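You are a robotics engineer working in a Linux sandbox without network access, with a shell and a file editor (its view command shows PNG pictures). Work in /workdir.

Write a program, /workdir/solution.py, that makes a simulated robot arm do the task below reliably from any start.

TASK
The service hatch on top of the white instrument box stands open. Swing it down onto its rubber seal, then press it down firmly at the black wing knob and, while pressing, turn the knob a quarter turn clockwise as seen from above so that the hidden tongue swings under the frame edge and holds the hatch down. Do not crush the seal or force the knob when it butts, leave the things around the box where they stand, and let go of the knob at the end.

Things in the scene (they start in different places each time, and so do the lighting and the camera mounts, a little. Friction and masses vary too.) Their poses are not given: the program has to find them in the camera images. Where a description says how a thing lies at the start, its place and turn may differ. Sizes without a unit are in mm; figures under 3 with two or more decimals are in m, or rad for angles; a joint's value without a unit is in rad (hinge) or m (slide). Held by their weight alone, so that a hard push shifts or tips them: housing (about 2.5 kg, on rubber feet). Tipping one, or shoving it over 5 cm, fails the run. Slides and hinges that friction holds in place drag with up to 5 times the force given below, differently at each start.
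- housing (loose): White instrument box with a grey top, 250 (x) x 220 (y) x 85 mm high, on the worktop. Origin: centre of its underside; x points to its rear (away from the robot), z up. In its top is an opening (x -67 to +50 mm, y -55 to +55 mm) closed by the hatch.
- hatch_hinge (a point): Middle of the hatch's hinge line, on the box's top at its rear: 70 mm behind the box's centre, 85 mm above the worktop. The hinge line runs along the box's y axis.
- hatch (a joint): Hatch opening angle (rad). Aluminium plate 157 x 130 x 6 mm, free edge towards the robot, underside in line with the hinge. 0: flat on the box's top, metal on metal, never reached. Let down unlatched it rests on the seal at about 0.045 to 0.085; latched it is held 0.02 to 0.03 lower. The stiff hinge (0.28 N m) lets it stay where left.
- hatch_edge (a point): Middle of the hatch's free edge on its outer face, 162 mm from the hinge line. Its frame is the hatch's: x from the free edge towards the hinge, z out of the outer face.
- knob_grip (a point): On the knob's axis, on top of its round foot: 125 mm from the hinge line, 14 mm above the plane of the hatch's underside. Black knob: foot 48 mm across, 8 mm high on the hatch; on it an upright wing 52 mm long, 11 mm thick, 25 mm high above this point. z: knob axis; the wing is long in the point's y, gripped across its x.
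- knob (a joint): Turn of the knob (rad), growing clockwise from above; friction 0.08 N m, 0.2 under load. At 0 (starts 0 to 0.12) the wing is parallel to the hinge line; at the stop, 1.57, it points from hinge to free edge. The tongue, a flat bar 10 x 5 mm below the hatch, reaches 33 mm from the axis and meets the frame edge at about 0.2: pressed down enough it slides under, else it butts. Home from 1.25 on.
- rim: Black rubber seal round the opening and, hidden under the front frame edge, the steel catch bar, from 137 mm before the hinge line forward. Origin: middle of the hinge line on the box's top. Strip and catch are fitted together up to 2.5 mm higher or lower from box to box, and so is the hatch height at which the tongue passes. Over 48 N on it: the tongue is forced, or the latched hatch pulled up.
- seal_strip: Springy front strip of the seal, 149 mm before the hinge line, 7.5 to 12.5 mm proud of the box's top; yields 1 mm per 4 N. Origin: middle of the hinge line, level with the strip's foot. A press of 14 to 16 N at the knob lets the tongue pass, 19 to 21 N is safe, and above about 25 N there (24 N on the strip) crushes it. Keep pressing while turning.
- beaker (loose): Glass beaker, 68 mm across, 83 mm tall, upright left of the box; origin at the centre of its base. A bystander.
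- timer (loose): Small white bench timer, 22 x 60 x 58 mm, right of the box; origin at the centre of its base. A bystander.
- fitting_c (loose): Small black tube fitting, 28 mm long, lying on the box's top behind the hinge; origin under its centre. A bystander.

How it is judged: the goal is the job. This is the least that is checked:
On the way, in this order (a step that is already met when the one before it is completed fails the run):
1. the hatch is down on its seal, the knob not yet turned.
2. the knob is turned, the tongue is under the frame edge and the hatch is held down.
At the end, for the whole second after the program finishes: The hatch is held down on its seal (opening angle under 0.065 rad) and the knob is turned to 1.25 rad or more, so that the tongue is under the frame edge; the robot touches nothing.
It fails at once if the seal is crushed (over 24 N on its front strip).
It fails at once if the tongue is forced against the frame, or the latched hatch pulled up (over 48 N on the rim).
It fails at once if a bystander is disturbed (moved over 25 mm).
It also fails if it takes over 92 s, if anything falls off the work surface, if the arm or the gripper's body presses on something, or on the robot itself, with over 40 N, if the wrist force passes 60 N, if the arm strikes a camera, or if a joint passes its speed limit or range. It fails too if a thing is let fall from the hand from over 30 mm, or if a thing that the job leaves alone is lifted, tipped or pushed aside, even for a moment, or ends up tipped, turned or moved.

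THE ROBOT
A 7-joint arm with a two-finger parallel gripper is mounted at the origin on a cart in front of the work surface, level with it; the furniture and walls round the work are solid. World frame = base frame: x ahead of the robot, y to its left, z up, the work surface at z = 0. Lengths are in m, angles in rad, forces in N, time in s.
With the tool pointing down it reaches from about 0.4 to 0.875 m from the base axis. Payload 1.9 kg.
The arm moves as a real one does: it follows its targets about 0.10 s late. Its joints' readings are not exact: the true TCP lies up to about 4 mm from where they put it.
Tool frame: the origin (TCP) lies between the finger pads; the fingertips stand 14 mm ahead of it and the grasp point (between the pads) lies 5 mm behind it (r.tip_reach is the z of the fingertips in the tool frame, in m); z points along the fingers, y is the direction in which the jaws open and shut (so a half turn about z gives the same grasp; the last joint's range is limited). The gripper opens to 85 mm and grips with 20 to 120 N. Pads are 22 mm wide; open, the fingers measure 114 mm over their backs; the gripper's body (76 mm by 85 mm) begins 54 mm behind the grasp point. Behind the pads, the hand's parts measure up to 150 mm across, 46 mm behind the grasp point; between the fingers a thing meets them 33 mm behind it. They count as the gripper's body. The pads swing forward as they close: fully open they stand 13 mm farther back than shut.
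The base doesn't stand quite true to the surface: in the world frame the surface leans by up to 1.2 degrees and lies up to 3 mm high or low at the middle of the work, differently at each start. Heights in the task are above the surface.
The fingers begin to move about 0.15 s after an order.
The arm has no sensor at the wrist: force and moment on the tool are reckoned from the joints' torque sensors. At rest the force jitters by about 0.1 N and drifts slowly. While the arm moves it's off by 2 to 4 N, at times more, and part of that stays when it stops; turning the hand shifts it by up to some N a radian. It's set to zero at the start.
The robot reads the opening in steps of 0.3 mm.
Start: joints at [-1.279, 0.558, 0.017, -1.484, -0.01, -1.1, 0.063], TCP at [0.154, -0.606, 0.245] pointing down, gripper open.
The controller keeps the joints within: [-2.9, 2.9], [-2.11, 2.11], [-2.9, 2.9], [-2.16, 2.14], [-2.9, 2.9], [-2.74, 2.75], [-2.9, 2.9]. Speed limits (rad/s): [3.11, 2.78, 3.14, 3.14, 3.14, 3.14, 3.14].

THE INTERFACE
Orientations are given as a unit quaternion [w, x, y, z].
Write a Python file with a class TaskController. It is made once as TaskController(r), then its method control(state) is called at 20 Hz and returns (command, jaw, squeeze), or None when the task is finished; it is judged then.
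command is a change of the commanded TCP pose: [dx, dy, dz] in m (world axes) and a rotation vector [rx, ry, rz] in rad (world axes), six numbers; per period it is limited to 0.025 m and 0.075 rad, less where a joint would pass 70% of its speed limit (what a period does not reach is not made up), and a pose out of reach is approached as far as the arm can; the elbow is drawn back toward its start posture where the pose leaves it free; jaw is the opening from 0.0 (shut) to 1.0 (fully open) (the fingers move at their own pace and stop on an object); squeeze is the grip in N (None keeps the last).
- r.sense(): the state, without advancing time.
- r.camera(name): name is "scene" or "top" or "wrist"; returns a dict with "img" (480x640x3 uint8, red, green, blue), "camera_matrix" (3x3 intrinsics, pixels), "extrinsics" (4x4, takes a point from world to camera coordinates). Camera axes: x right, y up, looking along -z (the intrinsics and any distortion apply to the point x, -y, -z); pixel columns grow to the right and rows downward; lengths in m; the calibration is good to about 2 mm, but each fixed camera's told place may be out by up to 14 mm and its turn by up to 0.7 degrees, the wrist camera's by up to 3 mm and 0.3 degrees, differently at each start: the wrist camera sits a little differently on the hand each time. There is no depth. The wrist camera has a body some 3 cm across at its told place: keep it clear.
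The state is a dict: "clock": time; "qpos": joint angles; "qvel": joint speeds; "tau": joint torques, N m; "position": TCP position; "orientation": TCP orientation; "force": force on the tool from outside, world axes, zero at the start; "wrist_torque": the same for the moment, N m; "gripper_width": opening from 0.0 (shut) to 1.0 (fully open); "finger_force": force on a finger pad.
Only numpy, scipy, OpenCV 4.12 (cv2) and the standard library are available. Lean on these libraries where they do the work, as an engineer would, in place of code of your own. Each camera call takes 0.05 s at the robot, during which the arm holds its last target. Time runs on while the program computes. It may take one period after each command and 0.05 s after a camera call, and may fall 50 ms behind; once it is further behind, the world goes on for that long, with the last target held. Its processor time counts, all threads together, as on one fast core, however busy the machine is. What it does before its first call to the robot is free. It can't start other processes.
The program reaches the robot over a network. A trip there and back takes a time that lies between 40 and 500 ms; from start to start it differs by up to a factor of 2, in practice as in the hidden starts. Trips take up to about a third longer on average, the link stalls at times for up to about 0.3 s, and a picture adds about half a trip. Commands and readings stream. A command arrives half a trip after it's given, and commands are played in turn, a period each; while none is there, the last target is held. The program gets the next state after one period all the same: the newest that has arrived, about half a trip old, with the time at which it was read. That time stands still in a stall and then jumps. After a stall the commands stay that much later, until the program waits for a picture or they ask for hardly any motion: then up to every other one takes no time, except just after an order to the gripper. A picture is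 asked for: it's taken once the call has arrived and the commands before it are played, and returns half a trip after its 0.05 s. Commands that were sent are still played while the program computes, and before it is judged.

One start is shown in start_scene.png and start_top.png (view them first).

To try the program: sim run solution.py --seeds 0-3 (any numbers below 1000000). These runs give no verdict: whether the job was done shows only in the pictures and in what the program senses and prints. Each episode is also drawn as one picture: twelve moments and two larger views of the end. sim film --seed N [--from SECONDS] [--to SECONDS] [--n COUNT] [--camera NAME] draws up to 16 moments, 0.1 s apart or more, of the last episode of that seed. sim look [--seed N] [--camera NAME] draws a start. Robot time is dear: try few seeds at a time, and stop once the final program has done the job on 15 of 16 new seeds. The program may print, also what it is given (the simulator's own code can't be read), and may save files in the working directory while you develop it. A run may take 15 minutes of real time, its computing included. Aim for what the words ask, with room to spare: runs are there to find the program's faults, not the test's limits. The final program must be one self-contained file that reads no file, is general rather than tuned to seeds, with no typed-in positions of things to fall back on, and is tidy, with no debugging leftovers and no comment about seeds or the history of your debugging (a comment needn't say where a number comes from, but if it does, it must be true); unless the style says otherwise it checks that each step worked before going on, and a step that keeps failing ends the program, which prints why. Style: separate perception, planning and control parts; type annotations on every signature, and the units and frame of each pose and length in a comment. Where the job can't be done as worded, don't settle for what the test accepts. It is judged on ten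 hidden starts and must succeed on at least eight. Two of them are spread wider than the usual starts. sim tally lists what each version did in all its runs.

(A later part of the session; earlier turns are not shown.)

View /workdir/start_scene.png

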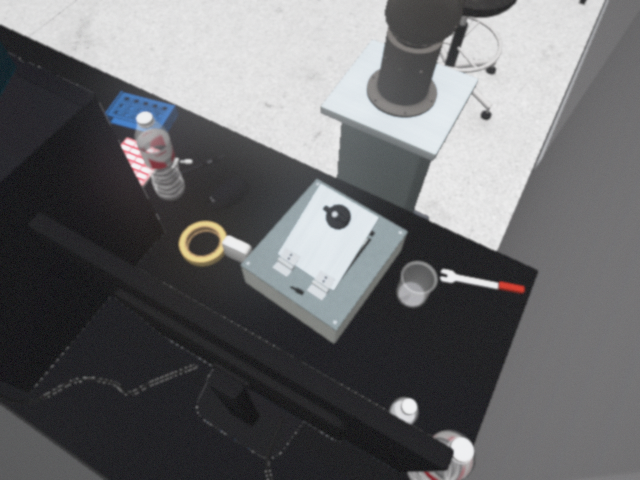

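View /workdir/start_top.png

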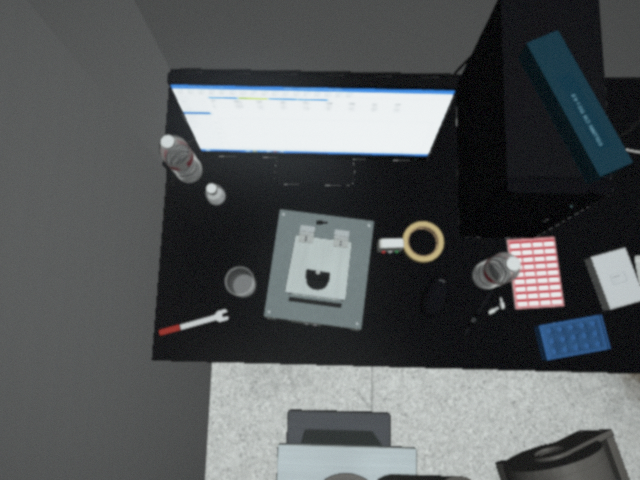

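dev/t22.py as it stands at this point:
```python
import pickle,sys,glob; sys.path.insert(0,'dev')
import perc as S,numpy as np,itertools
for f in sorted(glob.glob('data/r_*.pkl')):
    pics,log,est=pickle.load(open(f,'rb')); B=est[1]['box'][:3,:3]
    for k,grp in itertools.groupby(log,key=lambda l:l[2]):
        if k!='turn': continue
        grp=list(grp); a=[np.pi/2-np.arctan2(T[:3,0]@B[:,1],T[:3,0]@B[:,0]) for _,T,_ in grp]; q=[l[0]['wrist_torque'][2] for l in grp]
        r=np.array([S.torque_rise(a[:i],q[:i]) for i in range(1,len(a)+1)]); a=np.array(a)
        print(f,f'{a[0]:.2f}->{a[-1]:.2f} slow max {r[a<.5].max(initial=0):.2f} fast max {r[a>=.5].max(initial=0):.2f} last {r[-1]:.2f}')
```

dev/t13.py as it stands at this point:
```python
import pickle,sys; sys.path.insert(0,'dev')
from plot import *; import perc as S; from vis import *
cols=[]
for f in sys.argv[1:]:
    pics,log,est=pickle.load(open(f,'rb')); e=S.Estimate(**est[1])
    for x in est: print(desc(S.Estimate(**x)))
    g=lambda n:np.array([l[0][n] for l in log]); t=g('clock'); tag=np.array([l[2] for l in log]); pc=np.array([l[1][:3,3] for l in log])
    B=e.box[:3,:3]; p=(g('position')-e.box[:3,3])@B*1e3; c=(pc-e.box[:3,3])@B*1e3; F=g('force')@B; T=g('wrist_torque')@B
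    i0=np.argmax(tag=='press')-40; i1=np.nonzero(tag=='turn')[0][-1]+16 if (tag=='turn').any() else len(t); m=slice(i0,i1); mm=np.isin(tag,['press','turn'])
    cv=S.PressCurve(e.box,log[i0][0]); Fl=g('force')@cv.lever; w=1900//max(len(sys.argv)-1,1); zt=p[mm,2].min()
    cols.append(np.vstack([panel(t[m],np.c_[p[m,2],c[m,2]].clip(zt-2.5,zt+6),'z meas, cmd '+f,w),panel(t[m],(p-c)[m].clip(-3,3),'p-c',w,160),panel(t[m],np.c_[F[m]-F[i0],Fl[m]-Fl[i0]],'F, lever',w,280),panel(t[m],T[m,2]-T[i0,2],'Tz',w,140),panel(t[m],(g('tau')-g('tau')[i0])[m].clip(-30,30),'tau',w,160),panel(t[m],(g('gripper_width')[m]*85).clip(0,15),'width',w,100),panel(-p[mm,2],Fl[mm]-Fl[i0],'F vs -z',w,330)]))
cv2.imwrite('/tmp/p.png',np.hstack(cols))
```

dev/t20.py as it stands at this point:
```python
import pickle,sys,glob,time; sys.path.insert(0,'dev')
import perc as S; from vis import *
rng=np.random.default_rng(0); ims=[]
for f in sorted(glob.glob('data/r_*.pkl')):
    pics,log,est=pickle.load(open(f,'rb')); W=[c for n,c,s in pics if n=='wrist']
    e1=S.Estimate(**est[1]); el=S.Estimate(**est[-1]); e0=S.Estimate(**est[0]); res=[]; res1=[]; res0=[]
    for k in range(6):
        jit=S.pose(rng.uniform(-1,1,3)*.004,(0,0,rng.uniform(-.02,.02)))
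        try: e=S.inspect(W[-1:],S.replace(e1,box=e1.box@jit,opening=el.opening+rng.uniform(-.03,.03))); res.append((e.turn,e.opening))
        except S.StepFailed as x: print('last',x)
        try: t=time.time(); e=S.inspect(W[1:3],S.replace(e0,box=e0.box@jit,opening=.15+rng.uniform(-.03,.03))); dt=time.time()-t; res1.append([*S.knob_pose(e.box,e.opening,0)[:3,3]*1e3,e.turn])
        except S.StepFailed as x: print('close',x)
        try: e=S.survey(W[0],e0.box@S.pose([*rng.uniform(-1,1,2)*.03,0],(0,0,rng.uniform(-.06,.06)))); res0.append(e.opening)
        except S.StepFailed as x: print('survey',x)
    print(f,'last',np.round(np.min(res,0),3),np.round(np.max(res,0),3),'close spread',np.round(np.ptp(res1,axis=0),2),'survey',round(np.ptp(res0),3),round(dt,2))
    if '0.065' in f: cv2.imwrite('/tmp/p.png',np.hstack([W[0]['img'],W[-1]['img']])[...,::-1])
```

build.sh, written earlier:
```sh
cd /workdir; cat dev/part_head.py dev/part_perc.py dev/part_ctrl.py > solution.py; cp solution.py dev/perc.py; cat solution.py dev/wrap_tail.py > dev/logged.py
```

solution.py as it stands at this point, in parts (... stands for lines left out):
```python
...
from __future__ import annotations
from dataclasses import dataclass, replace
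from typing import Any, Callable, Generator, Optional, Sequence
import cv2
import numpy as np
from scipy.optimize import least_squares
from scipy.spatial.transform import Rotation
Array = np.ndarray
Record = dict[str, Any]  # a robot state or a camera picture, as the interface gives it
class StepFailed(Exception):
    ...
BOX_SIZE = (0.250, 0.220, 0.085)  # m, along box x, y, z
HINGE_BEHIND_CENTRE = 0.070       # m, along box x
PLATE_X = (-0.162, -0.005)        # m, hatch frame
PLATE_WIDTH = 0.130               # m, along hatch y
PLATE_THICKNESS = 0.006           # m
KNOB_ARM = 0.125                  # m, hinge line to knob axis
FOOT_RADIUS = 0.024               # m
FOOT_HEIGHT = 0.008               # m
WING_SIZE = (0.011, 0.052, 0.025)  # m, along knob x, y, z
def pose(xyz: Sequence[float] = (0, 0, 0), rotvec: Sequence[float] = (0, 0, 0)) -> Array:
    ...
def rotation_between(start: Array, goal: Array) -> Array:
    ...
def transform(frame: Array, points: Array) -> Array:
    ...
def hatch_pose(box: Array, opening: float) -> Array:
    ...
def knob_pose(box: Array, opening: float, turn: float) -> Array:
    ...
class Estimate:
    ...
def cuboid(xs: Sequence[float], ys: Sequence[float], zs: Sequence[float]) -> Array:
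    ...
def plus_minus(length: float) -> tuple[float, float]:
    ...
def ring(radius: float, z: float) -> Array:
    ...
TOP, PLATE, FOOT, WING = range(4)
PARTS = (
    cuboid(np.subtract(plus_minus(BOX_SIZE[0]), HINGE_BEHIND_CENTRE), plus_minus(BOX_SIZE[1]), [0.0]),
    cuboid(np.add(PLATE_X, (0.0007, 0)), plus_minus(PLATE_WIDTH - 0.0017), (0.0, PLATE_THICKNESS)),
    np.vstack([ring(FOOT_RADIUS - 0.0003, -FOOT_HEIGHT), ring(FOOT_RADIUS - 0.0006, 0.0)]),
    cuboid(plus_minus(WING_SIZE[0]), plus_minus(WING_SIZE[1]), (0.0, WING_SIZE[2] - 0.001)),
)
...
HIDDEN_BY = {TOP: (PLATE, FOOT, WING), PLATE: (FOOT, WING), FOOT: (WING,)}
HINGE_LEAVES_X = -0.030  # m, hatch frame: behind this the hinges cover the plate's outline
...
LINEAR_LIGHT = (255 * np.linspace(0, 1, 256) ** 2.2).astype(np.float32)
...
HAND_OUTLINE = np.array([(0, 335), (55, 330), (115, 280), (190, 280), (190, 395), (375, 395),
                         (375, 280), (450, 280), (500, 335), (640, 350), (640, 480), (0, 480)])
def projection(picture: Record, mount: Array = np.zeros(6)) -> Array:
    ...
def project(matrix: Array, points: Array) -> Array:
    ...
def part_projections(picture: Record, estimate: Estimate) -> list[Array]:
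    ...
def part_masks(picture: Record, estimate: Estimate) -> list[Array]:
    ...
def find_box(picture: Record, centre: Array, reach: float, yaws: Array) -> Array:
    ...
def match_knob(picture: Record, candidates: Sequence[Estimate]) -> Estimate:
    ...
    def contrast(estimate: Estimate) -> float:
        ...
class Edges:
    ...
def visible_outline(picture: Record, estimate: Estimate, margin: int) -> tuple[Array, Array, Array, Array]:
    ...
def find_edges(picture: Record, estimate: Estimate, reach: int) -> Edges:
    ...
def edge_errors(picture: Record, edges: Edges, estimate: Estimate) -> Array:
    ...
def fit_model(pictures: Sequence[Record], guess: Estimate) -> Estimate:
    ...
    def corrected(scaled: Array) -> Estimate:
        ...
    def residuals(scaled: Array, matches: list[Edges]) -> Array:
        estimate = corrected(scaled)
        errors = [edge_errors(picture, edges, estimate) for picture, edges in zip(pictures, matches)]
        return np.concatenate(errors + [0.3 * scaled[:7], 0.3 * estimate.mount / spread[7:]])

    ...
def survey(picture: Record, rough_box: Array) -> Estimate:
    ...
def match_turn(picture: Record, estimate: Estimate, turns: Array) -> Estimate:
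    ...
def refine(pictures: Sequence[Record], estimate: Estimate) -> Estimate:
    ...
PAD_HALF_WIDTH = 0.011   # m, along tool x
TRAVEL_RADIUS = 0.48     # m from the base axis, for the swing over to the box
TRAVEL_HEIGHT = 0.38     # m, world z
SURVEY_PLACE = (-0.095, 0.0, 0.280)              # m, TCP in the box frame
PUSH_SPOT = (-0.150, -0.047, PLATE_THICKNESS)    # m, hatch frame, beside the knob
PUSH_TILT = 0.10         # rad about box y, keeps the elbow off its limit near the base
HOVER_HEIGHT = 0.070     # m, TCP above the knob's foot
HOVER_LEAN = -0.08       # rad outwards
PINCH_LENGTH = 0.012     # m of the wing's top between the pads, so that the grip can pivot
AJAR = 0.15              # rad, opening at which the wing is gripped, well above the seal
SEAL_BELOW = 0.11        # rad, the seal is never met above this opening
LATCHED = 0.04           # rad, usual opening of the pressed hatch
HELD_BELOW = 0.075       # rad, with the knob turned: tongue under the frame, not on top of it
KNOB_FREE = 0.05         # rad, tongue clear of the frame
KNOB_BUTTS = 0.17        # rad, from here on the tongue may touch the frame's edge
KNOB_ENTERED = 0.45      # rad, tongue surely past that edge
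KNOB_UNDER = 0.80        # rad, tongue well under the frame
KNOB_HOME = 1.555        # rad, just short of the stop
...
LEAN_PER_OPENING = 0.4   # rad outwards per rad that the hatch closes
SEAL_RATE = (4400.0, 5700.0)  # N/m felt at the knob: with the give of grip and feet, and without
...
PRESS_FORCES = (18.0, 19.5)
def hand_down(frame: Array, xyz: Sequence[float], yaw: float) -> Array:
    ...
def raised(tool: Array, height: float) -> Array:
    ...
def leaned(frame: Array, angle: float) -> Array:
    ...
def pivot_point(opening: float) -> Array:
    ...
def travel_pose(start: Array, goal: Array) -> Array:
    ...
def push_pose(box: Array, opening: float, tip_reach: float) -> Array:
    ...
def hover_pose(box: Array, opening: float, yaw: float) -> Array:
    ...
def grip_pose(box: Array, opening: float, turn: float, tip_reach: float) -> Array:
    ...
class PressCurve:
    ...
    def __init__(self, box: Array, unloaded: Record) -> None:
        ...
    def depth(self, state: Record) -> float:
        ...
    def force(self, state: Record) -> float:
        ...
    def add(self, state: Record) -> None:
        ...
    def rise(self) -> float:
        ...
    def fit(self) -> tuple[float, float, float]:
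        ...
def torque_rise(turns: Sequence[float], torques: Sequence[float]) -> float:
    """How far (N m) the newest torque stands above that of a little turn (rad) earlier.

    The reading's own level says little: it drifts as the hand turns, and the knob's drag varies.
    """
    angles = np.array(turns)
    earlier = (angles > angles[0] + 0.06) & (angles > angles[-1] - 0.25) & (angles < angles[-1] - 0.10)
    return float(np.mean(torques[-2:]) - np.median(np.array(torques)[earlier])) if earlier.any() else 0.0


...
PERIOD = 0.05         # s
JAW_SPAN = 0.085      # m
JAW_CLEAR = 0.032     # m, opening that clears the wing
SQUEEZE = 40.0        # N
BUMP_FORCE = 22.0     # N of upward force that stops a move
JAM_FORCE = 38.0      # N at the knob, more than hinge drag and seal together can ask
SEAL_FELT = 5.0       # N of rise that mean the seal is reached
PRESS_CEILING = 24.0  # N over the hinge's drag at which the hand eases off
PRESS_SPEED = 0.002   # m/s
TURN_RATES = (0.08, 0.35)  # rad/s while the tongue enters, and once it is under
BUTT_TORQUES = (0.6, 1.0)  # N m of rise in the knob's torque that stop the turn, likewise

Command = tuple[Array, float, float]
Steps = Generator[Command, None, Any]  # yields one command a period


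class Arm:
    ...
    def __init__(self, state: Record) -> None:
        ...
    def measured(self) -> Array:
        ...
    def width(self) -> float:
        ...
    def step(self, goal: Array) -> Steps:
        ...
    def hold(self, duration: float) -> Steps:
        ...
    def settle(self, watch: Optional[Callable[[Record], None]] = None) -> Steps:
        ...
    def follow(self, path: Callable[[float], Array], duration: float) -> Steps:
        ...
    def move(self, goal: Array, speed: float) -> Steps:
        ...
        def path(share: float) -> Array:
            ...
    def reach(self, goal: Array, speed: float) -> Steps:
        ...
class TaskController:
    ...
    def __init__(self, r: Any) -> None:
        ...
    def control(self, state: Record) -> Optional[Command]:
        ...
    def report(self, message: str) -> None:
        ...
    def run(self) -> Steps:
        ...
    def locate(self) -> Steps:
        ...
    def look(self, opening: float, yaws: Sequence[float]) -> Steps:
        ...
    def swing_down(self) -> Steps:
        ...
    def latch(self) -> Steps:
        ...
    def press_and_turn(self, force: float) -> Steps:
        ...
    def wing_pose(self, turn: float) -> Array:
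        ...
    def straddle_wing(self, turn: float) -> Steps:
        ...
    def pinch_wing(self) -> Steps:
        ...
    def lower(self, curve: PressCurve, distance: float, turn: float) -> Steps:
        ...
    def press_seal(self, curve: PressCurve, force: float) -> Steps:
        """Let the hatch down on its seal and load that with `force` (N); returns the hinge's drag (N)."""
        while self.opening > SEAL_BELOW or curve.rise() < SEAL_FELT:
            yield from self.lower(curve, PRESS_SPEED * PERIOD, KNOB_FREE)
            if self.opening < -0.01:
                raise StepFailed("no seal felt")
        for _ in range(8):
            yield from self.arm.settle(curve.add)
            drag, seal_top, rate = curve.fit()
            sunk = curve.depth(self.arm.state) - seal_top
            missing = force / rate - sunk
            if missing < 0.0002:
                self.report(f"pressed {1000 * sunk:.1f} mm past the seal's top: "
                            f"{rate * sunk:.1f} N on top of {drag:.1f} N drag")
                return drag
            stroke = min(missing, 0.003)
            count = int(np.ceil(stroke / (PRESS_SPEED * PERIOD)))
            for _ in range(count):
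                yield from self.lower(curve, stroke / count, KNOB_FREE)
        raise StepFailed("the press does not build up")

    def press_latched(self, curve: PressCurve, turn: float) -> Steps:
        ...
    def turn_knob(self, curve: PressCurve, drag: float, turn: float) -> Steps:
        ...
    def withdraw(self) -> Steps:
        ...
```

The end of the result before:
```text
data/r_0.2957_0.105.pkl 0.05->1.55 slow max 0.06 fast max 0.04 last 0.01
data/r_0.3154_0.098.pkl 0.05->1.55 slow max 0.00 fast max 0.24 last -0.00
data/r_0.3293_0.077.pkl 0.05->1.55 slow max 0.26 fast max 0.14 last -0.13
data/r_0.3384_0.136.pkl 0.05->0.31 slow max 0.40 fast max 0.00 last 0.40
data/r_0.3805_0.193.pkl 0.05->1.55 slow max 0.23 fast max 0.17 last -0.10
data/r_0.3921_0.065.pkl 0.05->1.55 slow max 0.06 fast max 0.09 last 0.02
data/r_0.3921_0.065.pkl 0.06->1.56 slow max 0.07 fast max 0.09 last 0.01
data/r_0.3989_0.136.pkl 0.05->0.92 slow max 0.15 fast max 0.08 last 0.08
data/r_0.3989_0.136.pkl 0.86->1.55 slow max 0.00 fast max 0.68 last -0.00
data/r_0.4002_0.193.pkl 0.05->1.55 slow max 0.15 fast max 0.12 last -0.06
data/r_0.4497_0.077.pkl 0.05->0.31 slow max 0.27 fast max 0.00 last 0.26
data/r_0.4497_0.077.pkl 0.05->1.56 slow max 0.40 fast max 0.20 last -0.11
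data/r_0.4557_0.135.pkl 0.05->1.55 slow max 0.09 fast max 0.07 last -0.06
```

```bash
cd /workdir; sed -i 's/angles\[0\] + 0.06) & (angles > angles\[-1\] - 0.25)/angles[0] + 0.09) \& (angles > angles[-1] - 0.40)/; s/BUTT_TORQUES = (0.6, 1.0)/BUTT_TORQUES = (0.5, 1.0)/' dev/part_ctrl.py; sh dev/build.sh; grep -n "earlier = (angles" solution.py; python3 dev/t22.py
python3 - <<'E'
s=open('/workdir/dev/logged.py').read()
k='            if self.opening < -0.01:'
open('/workdir/dev/test_butt.py','w').write(s.replace(k,"            if force<19 and (self.opening<.055 or curve.rise()>4): return curve.force(self.arm.state)\n"+k))
E
sim run dev/test_butt.py --seeds 313 | tee /tmp/o;  python3 dev/t13.py $(grep -o 'data/r_.*pkl' /tmp/o)
```

View /tmp/p.png

```text
452:    earlier = (angles > angles[0] + 0.09) & (angles > angles[-1] - 0.40) & (angles < angles[-1] - 0.10)
data/r_0.2957_0.105.pkl 0.05->1.55 slow max 0.06 fast max 0.04 last -0.03
data/r_0.3154_0.098.pkl 0.05->1.55 slow max 0.00 fast max 0.26 last 0.09
data/r_0.3293_0.077.pkl 0.05->1.55 slow max 0.09 fast max 0.05 last -0.26
data/r_0.3384_0.136.pkl 0.05->0.31 slow max 0.41 fast max 0.00 last 0.41
data/r_0.3805_0.193.pkl 0.05->1.55 slow max 0.20 fast max 0.19 last -0.13
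data/r_0.3921_0.065.pkl 0.05->1.55 slow max 0.05 fast max 0.09 last 0.04
data/r_0.3921_0.065.pkl 0.06->1.56 slow max 0.06 fast max 0.11 last 0.01
data/r_0.3989_0.136.pkl 0.05->0.92 slow max 0.15 fast max 0.07 last 0.07
data/r_0.3989_0.136.pkl 0.86->1.55 slow max 0.00 fast max 0.68 last 0.00
data/r_0.4002_0.193.pkl 0.05->1.55 slow max 0.15 fast max 0.16 last -0.06
data/r_0.4497_0.077.pkl 0.05->0.31 slow max 0.26 fast max 0.00 last 0.26
data/r_0.4497_0.077.pkl 0.05->1.56 slow max 0.14 fast max 0.21 last -0.01
data/r_0.4557_0.135.pkl 0.05->1.55 slow max 0.09 fast max 0.06 last -0.05
seed 313: ran (77.28 s, 0.36 s of it while the program computed)
  peaks (forces smoothed over 0.04 s; joint_speed as a share of its limit): {'wrist_N': 27.65, 'joint_speed': 0.25}
  printed:
      5.2 s  hinge at [0.664 0.098 0.087] m, hatch open 0.46 rad
     18.3 s  hatch at 0.170 rad, knob at 0.06 rad
     33.5 s  letting go: the knob butts at 0.34 rad
     42.4 s  hatch at 0.058 rad, knob at 0.32 rad
     63.2 s  pressed 3.8 mm past the seal's top: 20.6 N on top of 4.0 N drag
     75.4 s  hatch at 0.047 rad, knob at 1.56 rad
     75.4 s  done: the hatch is latched and the knob let go
    /workdir/data/r_0.3109_0.098.pkl
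seed 313 drawn, picture: /workdir/pics/film_36_313.png
1 run
box [663.9  98.3  87.5] rpy [-0.0073 -0.0163  0.2116] open 0.4614 turn 0.060 mount [ 0.  -0.   0.   0.4 -0.2 -0.1]
box [661.5  97.6  87.9] rpy [-0.0083 -0.0169  0.21  ] open 0.1702 turn 0.060 mount [ 0.5  4.8  0.3 -4.9  1.6  0.4]
box [661.8  97.8  88. ] rpy [-0.0088 -0.0165  0.2103] open 0.0582 turn 0.320 mount [ 0.7  4.6  0.3 -4.3  2.9  0.6]
box [665.1  98.4  87. ] rpy [-0.0066 -0.0104  0.2118] open 0.0467 turn 1.560 mount [-0.  0. -0. -0.  0.  0.]
```

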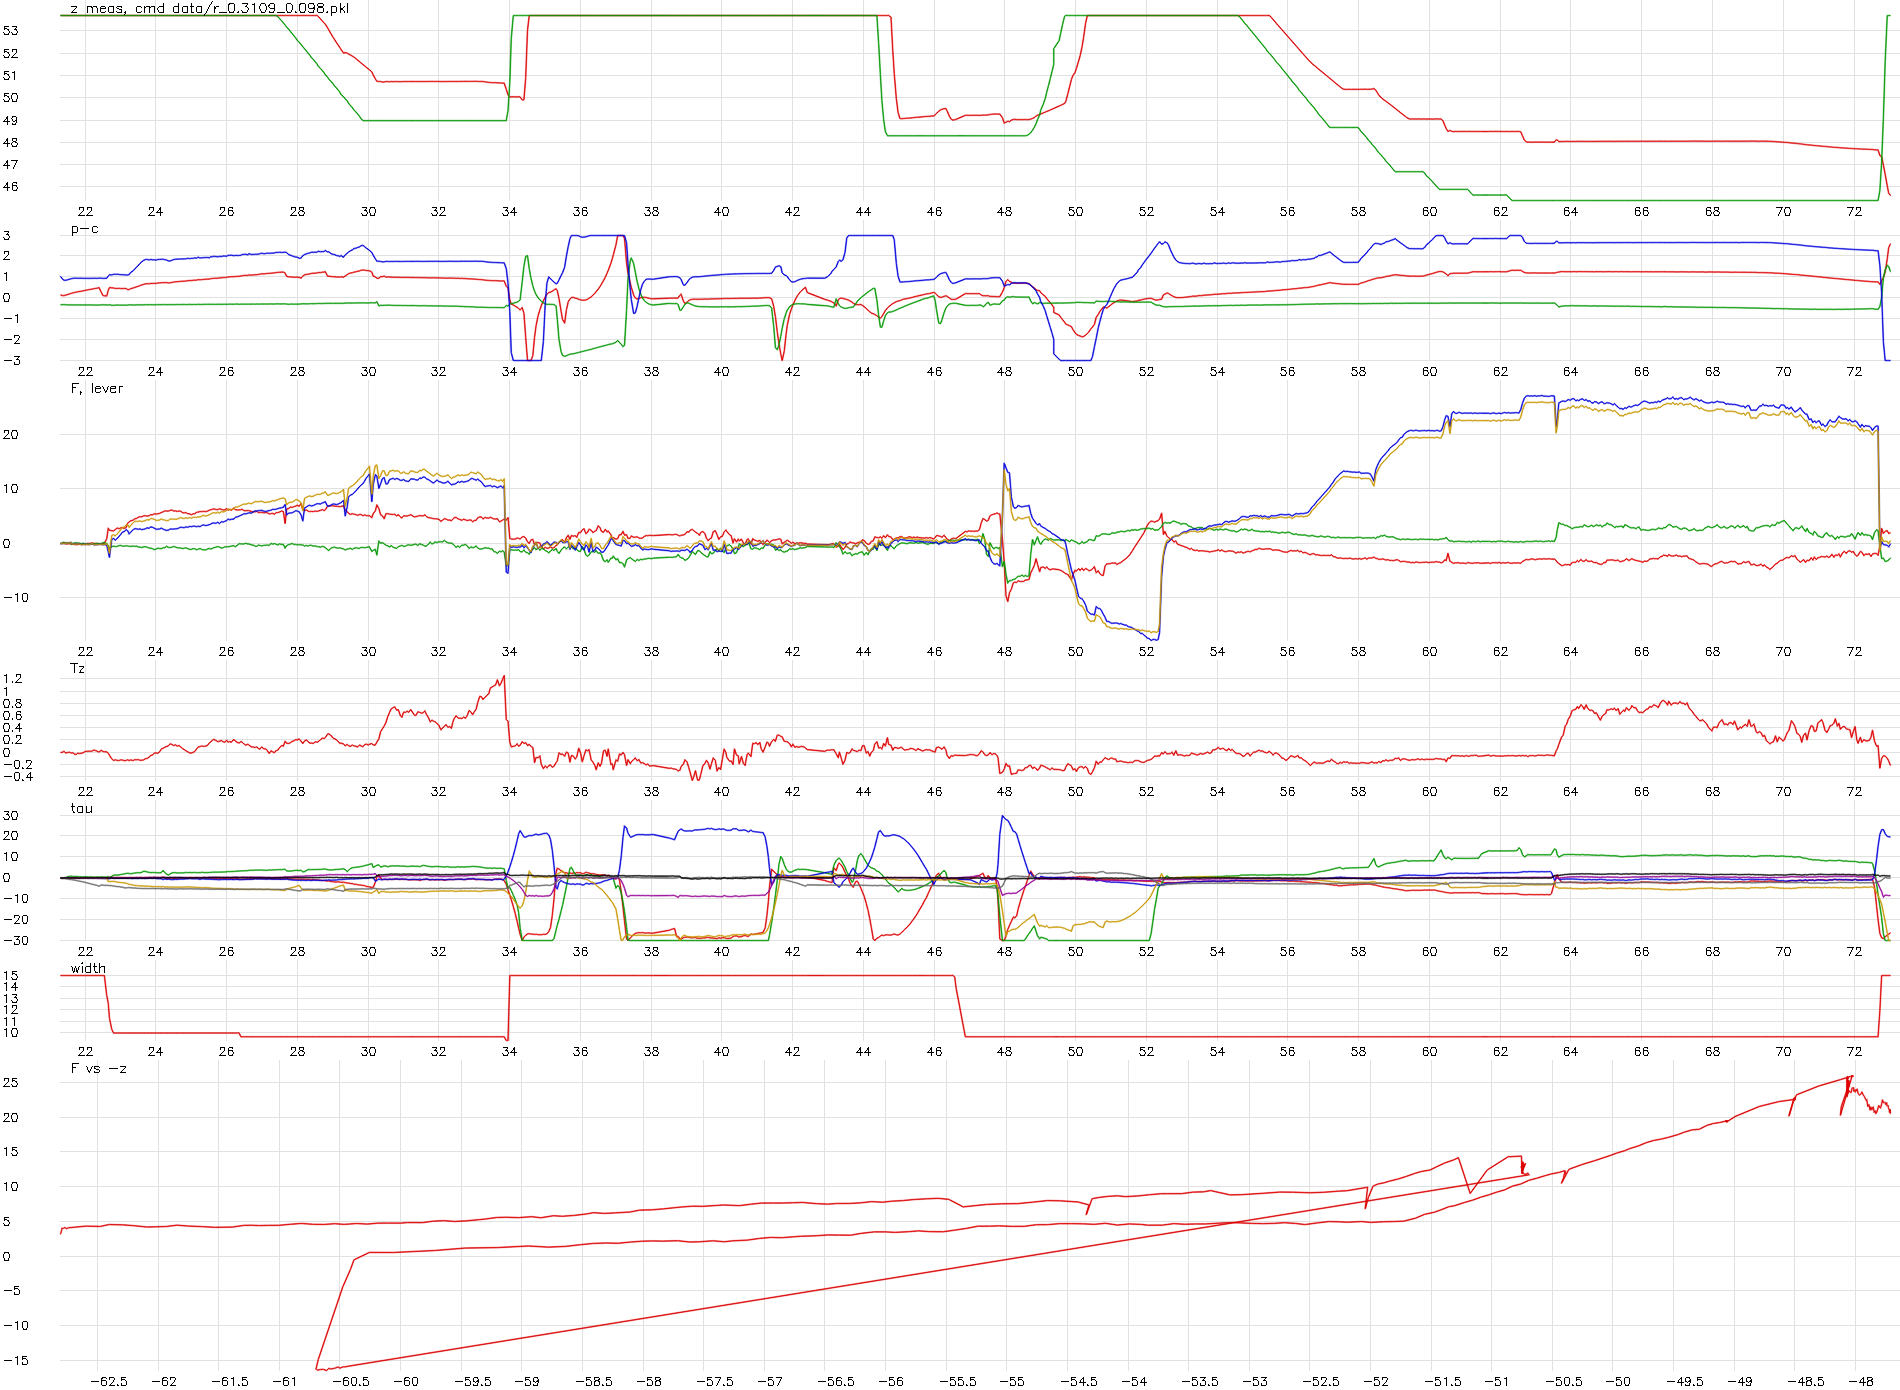

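```bash
cd /workdir; sed -i 's|errors + \[0.3 \* scaled\[:7\], 0.3 \* estimate.mount / spread\[7:\]\]|errors + [0.3 * scaled]|' dev/part_perc.py; sh dev/build.sh; grep -n "0.3 \* scaled" solution.py; sed -i 's/S.inspect/S.refine/g' dev/t20.py; OMP_NUM_THREADS=1 python3 dev/t20.py; sim run solution.py --seeds 400-403; sim run solution.py --seeds 404-407
```

```text
277:        return np.concatenate(errors + [0.3 * scaled])
data/r_0.2957_0.105.pkl last [1.54  0.028] [1.54  0.028] close spread [0.   0.   0.09 0.  ] survey 0.0 0.18
data/r_0.3109_0.098.pkl last [1.56  0.047] [1.56  0.047] close spread [0.01 0.   0.08 0.  ] survey 0.0 0.18
data/r_0.3154_0.098.pkl last [1.54  0.047] [1.54  0.047] close spread [0.   0.   0.06 0.  ] survey 0.0 0.17
data/r_0.3293_0.077.pkl last [1.54  0.031] [1.56  0.031] close spread [0.   0.   0.06 0.  ] survey 0.0 0.21
data/r_0.3384_0.136.pkl last [0.08  0.047] [0.08  0.047] close spread [0.   0.   0.06 0.  ] survey 0.0 0.16
data/r_0.3805_0.193.pkl last [1.54  0.025] [1.54  0.025] close spread [0.   0.   0.07 0.  ] survey 0.0 0.2
data/r_0.3921_0.065.pkl last [1.56  0.038] [1.6   0.039] close spread [0.01 0.01 0.07 0.  ] survey 0.0 0.17
data/r_0.3989_0.136.pkl last [1.54  0.102] [1.54  0.102] close spread [0.   0.   0.07 0.  ] survey 0.0 0.16
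data/r_0.4002_0.193.pkl last [1.56 0.02] [1.56 0.02] close spread [0.   0.   0.06 0.02] survey 0.0 0.18
data/r_0.4497_0.077.pkl last [1.56  0.052] [1.56  0.052] close spread [0.01 0.   0.07 0.  ] survey 0.0 0.22
data/r_0.4557_0.135.pkl last [1.54  0.026] [1.54  0.026] close spread [0.   0.   0.04 0.  ] survey 0.0 0.17
seed 400: ran (49.93 s, 0.18 s of it while the program computed)
  peaks (forces smoothed over 0.04 s; joint_speed as a share of its limit): {'wrist_N': 23.89, 'joint_speed': 0.25}
  printed:
      5.3 s  hinge at [0.679 0.151 0.091] m, hatch open 0.70 rad
     17.5 s  hatch at 0.156 rad, knob at 0.00 rad
     35.8 s  pressed 4.1 mm past the seal's top: 18.3 N on top of 6.0 N drag
     48.1 s  hatch at 0.017 rad, knob at 1.58 rad
     48.1 s  done: the hatch is latched and the knob let go
seed 401: ran (52.49 s, 0.17 s of it while the program computed)
  peaks (forces smoothed over 0.04 s; joint_speed as a share of its limit): {'wrist_N': 28.35, 'joint_speed': 0.25}
  printed:
      5.1 s  hinge at [0.66  0.062 0.087] m, hatch open 0.53 rad
     18.7 s  hatch at 0.162 rad, knob at 0.04 rad
     38.2 s  pressed 4.3 mm past the seal's top: 19.0 N on top of 7.7 N drag
     50.5 s  hatch at 0.017 rad, knob at 1.56 rad
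     50.5 s  done: the hatch is latched and the knob let go
seed 402: ran (46.1 s, 0.15 s of it while the program computed)
  peaks (forces smoothed over 0.04 s; joint_speed as a share of its limit): {'wrist_N': 25.36, 'joint_speed': 0.26}
  printed:
      4.5 s  hinge at [0.561 0.046 0.086] m, hatch open 0.55 rad
     17.4 s  hatch at 0.138 rad, knob at 0.00 rad
     31.7 s  pressed 3.8 mm past the seal's top: 17.4 N on top of 7.4 N drag
     44.4 s  hatch at 0.034 rad, knob at 1.56 rad
     44.4 s  done: the hatch is latched and the knob let go
seed 403: ran (45.52 s, 0.16 s of it while the program computed)
  peaks (forces smoothed over 0.04 s; joint_speed as a share of its limit): {'wrist_N': 21.94, 'joint_speed': 0.25}
  printed:
      5.0 s  hinge at [0.64  0.081 0.085] m, hatch open 0.56 rad
     16.7 s  hatch at 0.157 rad, knob at 0.08 rad
     31.4 s  pressed 3.7 mm past the seal's top: 17.2 N on top of 5.1 N drag
     43.7 s  hatch at 0.044 rad, knob at 1.54 rad
     43.7 s  done: the hatch is latched and the knob let go
seed 400 drawn, picture: /workdir/pics/film_40_400.png
seed 401 drawn, picture: /workdir/pics/film_40_401.png
seed 402 drawn, picture: /workdir/pics/film_40_402.png
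seed 403 drawn, picture: /workdir/pics/film_40_403.png
4 run
seed 404: ran (49.91 s, 0.17 s of it while the program computed)
  peaks (forces smoothed over 0.04 s; joint_speed as a share of its limit): {'wrist_N': 25.83, 'joint_speed': 0.25}
  printed:
      5.0 s  hinge at [0.597 0.073 0.086] m, hatch open 0.49 rad
     17.8 s  hatch at 0.155 rad, knob at 0.02 rad
     35.6 s  pressed 4.3 mm past the seal's top: 19.8 N on top of 5.4 N drag
     48.1 s  hatch at 0.025 rad, knob at 1.54 rad
     48.1 s  done: the hatch is latched and the knob let go
seed 405: ran (49.75 s, 0.1 s of it while the program computed)
  peaks (forces smoothed over 0.04 s; joint_speed as a share of its limit): {'wrist_N': 28.22, 'joint_speed': 0.25}
  printed:
      4.8 s  hinge at [0.695 0.066 0.088] m, hatch open 0.46 rad
     16.8 s  hatch at 0.160 rad, knob at 0.00 rad
     35.8 s  pressed 4.1 mm past the seal's top: 18.3 N on top of 9.6 N drag
     48.0 s  hatch at 0.020 rad, knob at 1.58 rad
     48.0 s  done: the hatch is latched and the knob let go
seed 406: ran (47.67 s, 0.17 s of it while the program computed)
  peaks (forces smoothed over 0.04 s; joint_speed as a share of its limit): {'wrist_N': 18.2, 'joint_speed': 0.25}
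  printed:
      5.1 s  hinge at [0.629 0.093 0.087] m, hatch open 0.58 rad
     17.2 s  hatch at 0.150 rad, knob at 0.00 rad
     33.5 s  pressed 3.7 mm past the seal's top: 19.2 N on top of 1.1 N drag
     45.8 s  hatch at 0.049 rad, knob at 1.54 rad
     45.8 s  done: the hatch is latched and the knob let go
seed 407: ran (47.65 s, 0.21 s of it while the program computed)
  peaks (forces smoothed over 0.04 s; joint_speed as a share of its limit): {'wrist_N': 24.26, 'joint_speed': 0.25}
  printed:
      5.1 s  hinge at [0.662 0.127 0.087] m, hatch open 0.50 rad
     17.8 s  hatch at 0.166 rad, knob at 0.02 rad
     33.8 s  pressed 4.0 mm past the seal's top: 17.8 N on top of 4.6 N drag
     46.0 s  hatch at 0.051 rad, knob at 1.56 rad
     46.0 s  done: the hatch is latched and the knob let go
seed 404 drawn, picture: /workdir/pics/film_44_404.png
seed 405 drawn, picture: /workdir/pics/film_44_405.png
seed 406 drawn, picture: /workdir/pics/film_44_406.png
seed 407 drawn, picture: /workdir/pics/film_44_407.png
4 run
```

```bash
cd /workdir; sim run solution.py --seeds 408-411; sim run solution.py --seeds 412-415
```

```text
seed 408: ran (47.18 s, 0.1 s of it while the program computed)
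  peaks (forces smoothed over 0.04 s; joint_speed as a share of its limit): {'wrist_N': 24.73, 'joint_speed': 0.25}
  printed:
      5.4 s  hinge at [0.652 0.102 0.086] m, hatch open 0.56 rad
     18.4 s  hatch at 0.156 rad, knob at 0.08 rad
     33.1 s  pressed 3.4 mm past the seal's top: 17.4 N on top of 7.8 N drag
     45.4 s  hatch at 0.047 rad, knob at 1.56 rad
     45.4 s  done: the hatch is latched and the knob let go
seed 409: ran (46.94 s, 0.12 s of it while the program computed)
  peaks (forces smoothed over 0.04 s; joint_speed as a share of its limit): {'wrist_N': 22.81, 'joint_speed': 0.25}
  printed:
      5.0 s  hinge at [0.649 0.107 0.087] m, hatch open 0.45 rad
     17.4 s  hatch at 0.150 rad, knob at 0.02 rad
     32.7 s  pressed 3.9 mm past the seal's top: 18.0 N on top of 5.0 N drag
     45.1 s  hatch at 0.040 rad, knob at 1.54 rad
     45.1 s  done: the hatch is latched and the knob let go
seed 410: ran (45.46 s, 0.17 s of it while the program computed)
  peaks (forces smoothed over 0.04 s; joint_speed as a share of its limit): {'wrist_N': 24.11, 'joint_speed': 0.25}
  printed:
      5.5 s  hinge at [0.625 0.141 0.089] m, hatch open 0.42 rad
     16.6 s  hatch at 0.155 rad, knob at 0.02 rad
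     31.5 s  pressed 4.0 mm past the seal's top: 17.8 N on top of 6.8 N drag
     43.7 s  hatch at 0.053 rad, knob at 1.56 rad
     43.7 s  done: the hatch is latched and the knob let go
seed 411: ran (48.29 s, 0.22 s of it while the program computed)
  peaks (forces smoothed over 0.04 s; joint_speed as a share of its limit): {'wrist_N': 25.0, 'joint_speed': 0.25}
  printed:
      5.4 s  hinge at [0.626 0.174 0.087] m, hatch open 0.38 rad
     18.0 s  hatch at 0.165 rad, knob at -0.02 rad
     33.9 s  pressed 3.8 mm past the seal's top: 18.1 N on top of 6.9 N drag
     46.3 s  hatch at 0.037 rad, knob at 1.56 rad
     46.3 s  done: the hatch is latched and the knob let go
seed 408 drawn, picture: /workdir/pics/film_48_408.png
seed 409 drawn, picture: /workdir/pics/film_48_409.png
seed 410 drawn, picture: /workdir/pics/film_48_410.png
seed 411 drawn, picture: /workdir/pics/film_48_411.png
4 run
seed 412: ran (50.44 s, 0.17 s of it while the program computed)
  peaks (forces smoothed over 0.04 s; joint_speed as a share of its limit): {'wrist_N': 27.16, 'joint_speed': 0.25}
  printed:
      5.1 s  hinge at [0.631 0.046 0.086] m, hatch open 0.39 rad
     17.8 s  hatch at 0.169 rad, knob at 0.08 rad
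     36.4 s  pressed 4.2 mm past the seal's top: 18.7 N on top of 7.1 N drag
     48.6 s  hatch at 0.043 rad, knob at 1.54 rad
     48.6 s  done: the hatch is latched and the knob let go
seed 413: ran (47.45 s, 0.16 s of it while the program computed)
  peaks (forces smoothed over 0.04 s; joint_speed as a share of its limit): {'wrist_N': 23.83, 'joint_speed': 0.25}
  printed:
      4.8 s  hinge at [0.656 0.017 0.088] m, hatch open 0.42 rad
     17.6 s  hatch at 0.145 rad, knob at 0.04 rad
     33.4 s  pressed 3.3 mm past the seal's top: 17.3 N on top of 7.1 N drag
     45.7 s  hatch at 0.016 rad, knob at 1.54 rad
     45.7 s  done: the hatch is latched and the knob let go
seed 414: ran (50.64 s, 0.17 s of it while the program computed)
  peaks (forces smoothed over 0.04 s; joint_speed as a share of its limit): {'wrist_N': 21.73, 'joint_speed': 0.26}
  printed:
      5.1 s  hinge at [0.562 0.044 0.089] m, hatch open 0.56 rad
     19.6 s  hatch at 0.163 rad, knob at 0.06 rad
     36.2 s  pressed 3.5 mm past the seal's top: 17.5 N on top of 3.6 N drag
     48.6 s  hatch at 0.034 rad, knob at 1.56 rad
     48.6 s  done: the hatch is latched and the knob let go
seed 415: ran (49.95 s, 0.17 s of it while the program computed)
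  peaks (forces smoothed over 0.04 s; joint_speed as a share of its limit): {'wrist_N': 28.34, 'joint_speed': 0.25}
  printed:
      5.5 s  hinge at [0.676 0.195 0.087] m, hatch open 0.63 rad
     17.4 s  hatch at 0.153 rad, knob at 0.12 rad
     35.6 s  pressed 4.3 mm past the seal's top: 18.7 N on top of 7.5 N drag
     48.1 s  hatch at 0.023 rad, knob at 1.56 rad
     48.1 s  done: the hatch is latched and the knob let go
seed 412 drawn, picture: /workdir/pics/film_52_412.png
seed 413 drawn, picture: /workdir/pics/film_52_413.png
seed 414 drawn, picture: /workdir/pics/film_52_414.png
seed 415 drawn, picture: /workdir/pics/film_52_415.png
4 run
```

```bash
cd /workdir; python3 - <<'E'
import cv2,glob,numpy as np
fs=[glob.glob(f'pics/film_*_{s}.png')[0] for s in range(400,416)]; T=[]
for f in fs:
    im=cv2.imread(f); a=im[0:225,0:300]; b=im[450:675,900:1200]; w=cv2.resize(im[675:1125,0:600],(300,225))
    T.append(np.hstack([a[20:,40:280],b[20:,40:280],w[20:,70:220]]))
T+= [T[0]*0]*2
cv2.imwrite('/tmp/p.png',np.vstack([np.hstack(T[i:i+3]) for i in range(0,18,3)]))
E
sim tally; grep -n -i "seed\|debug\|pickle\|open(" solution.py; python3 - <<'E'
import ast
t=ast.parse(open('/workdir/solution.py').read())
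print([n.name for n in ast.walk(t) if isinstance(n,ast.FunctionDef) and (n.returns is None or any(a.annotation is None and a.arg!='self' for a in n.args.args))])
E
```

View /tmp/p.png

```text
versions 1-3: 4 runs
version 4, dev/probe3.py: 1 runs, on seeds 3; peak wrist force 22 N, highest fall 0 mm, largest shift of a thing to be left alone 0 mm
version 5, dev/logged.py: 3 runs, on seeds 1-2,4; peak wrist force 28 N, highest fall 0 mm, largest shift of a thing to be left alone 0 mm
version 6, dev/test_butt.py: 1 runs, on seeds 1; peak wrist force 17 N, highest fall 0 mm, largest shift of a thing to be left alone 0 mm
version 7, dev/test_butt.py: 1 runs, on seeds 2; peak wrist force 17 N, highest fall 0 mm, largest shift of a thing to be left alone 1 mm
version 8, dev/test_butt.py: 1 runs, on seeds 2; peak wrist force 14 N, highest fall 0 mm, largest shift of a thing to be left alone 2 mm
version 9, dev/test_butt.py: 1 runs, on seeds 112; peak wrist force 28 N, highest fall 0 mm, largest shift of a thing to be left alone 2 mm
version 10, dev/test_over.py: 1 runs, on seeds 117; peak wrist force 31 N, highest fall 0 mm, largest shift of a thing to be left alone 2 mm
version 11, solution.py: 4 runs, on seeds 200-203; peak wrist force 27 N, highest fall 0 mm, largest shift of a thing to be left alone 0 mm
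version 12, solution.py: 16 runs, on seeds 300-315; peak wrist force 29 N, highest fall 0 mm, largest shift of a thing to be left alone 3 mm
version 13, dev/test_tq.py: 2 runs, on seeds 310,313; peak wrist force 26 N, highest fall 0 mm, largest shift of a thing to be left alone 0 mm
version 14, dev/test_butt.py: 1 runs, on seeds 313; peak wrist force 28 N, highest fall 0 mm, largest shift of a thing to be left alone 0 mm
version 15, solution.py as it stands: 16 runs, on seeds 400-415; peak wrist force 28 N, highest fall 0 mm, largest shift of a thing to be left alone 0 mm
[]
```

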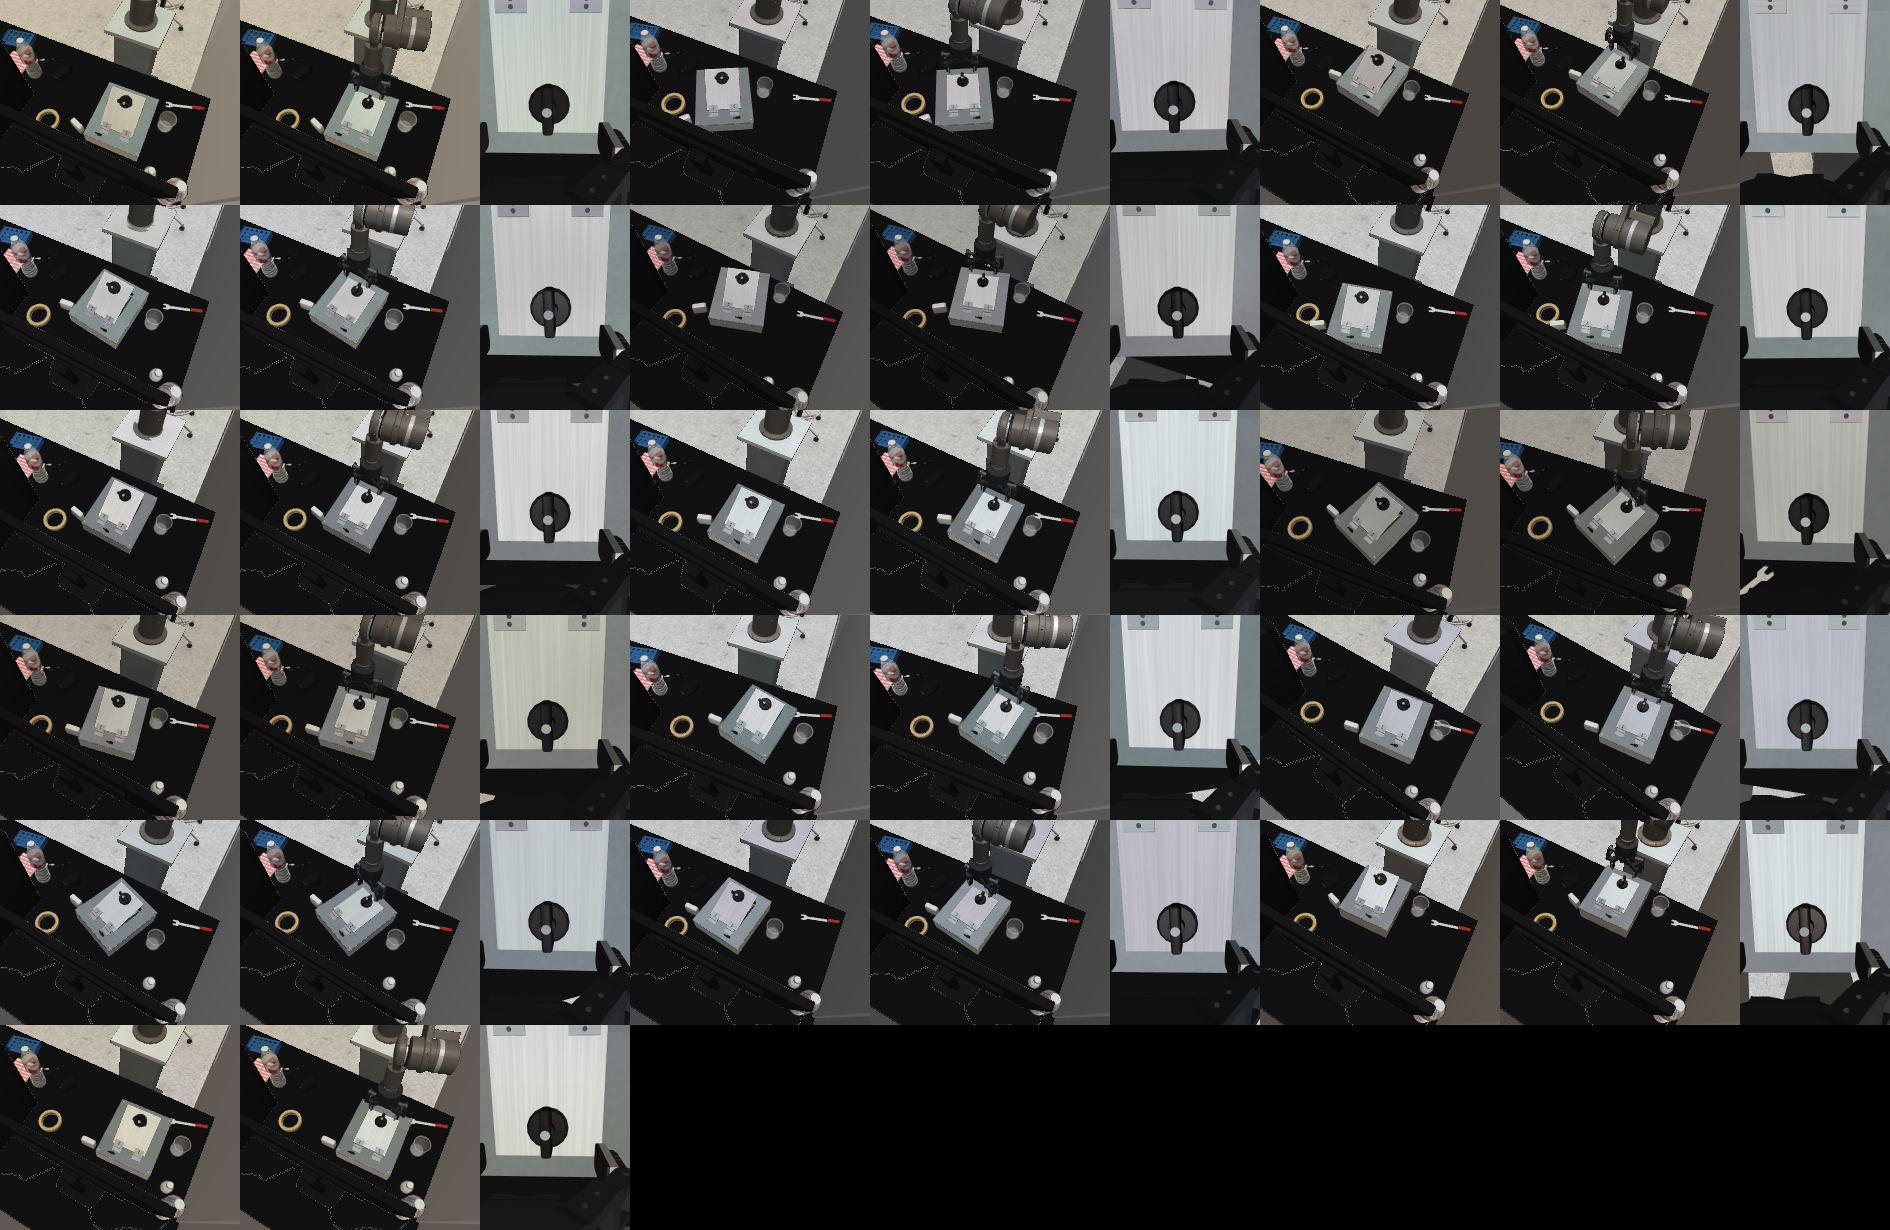

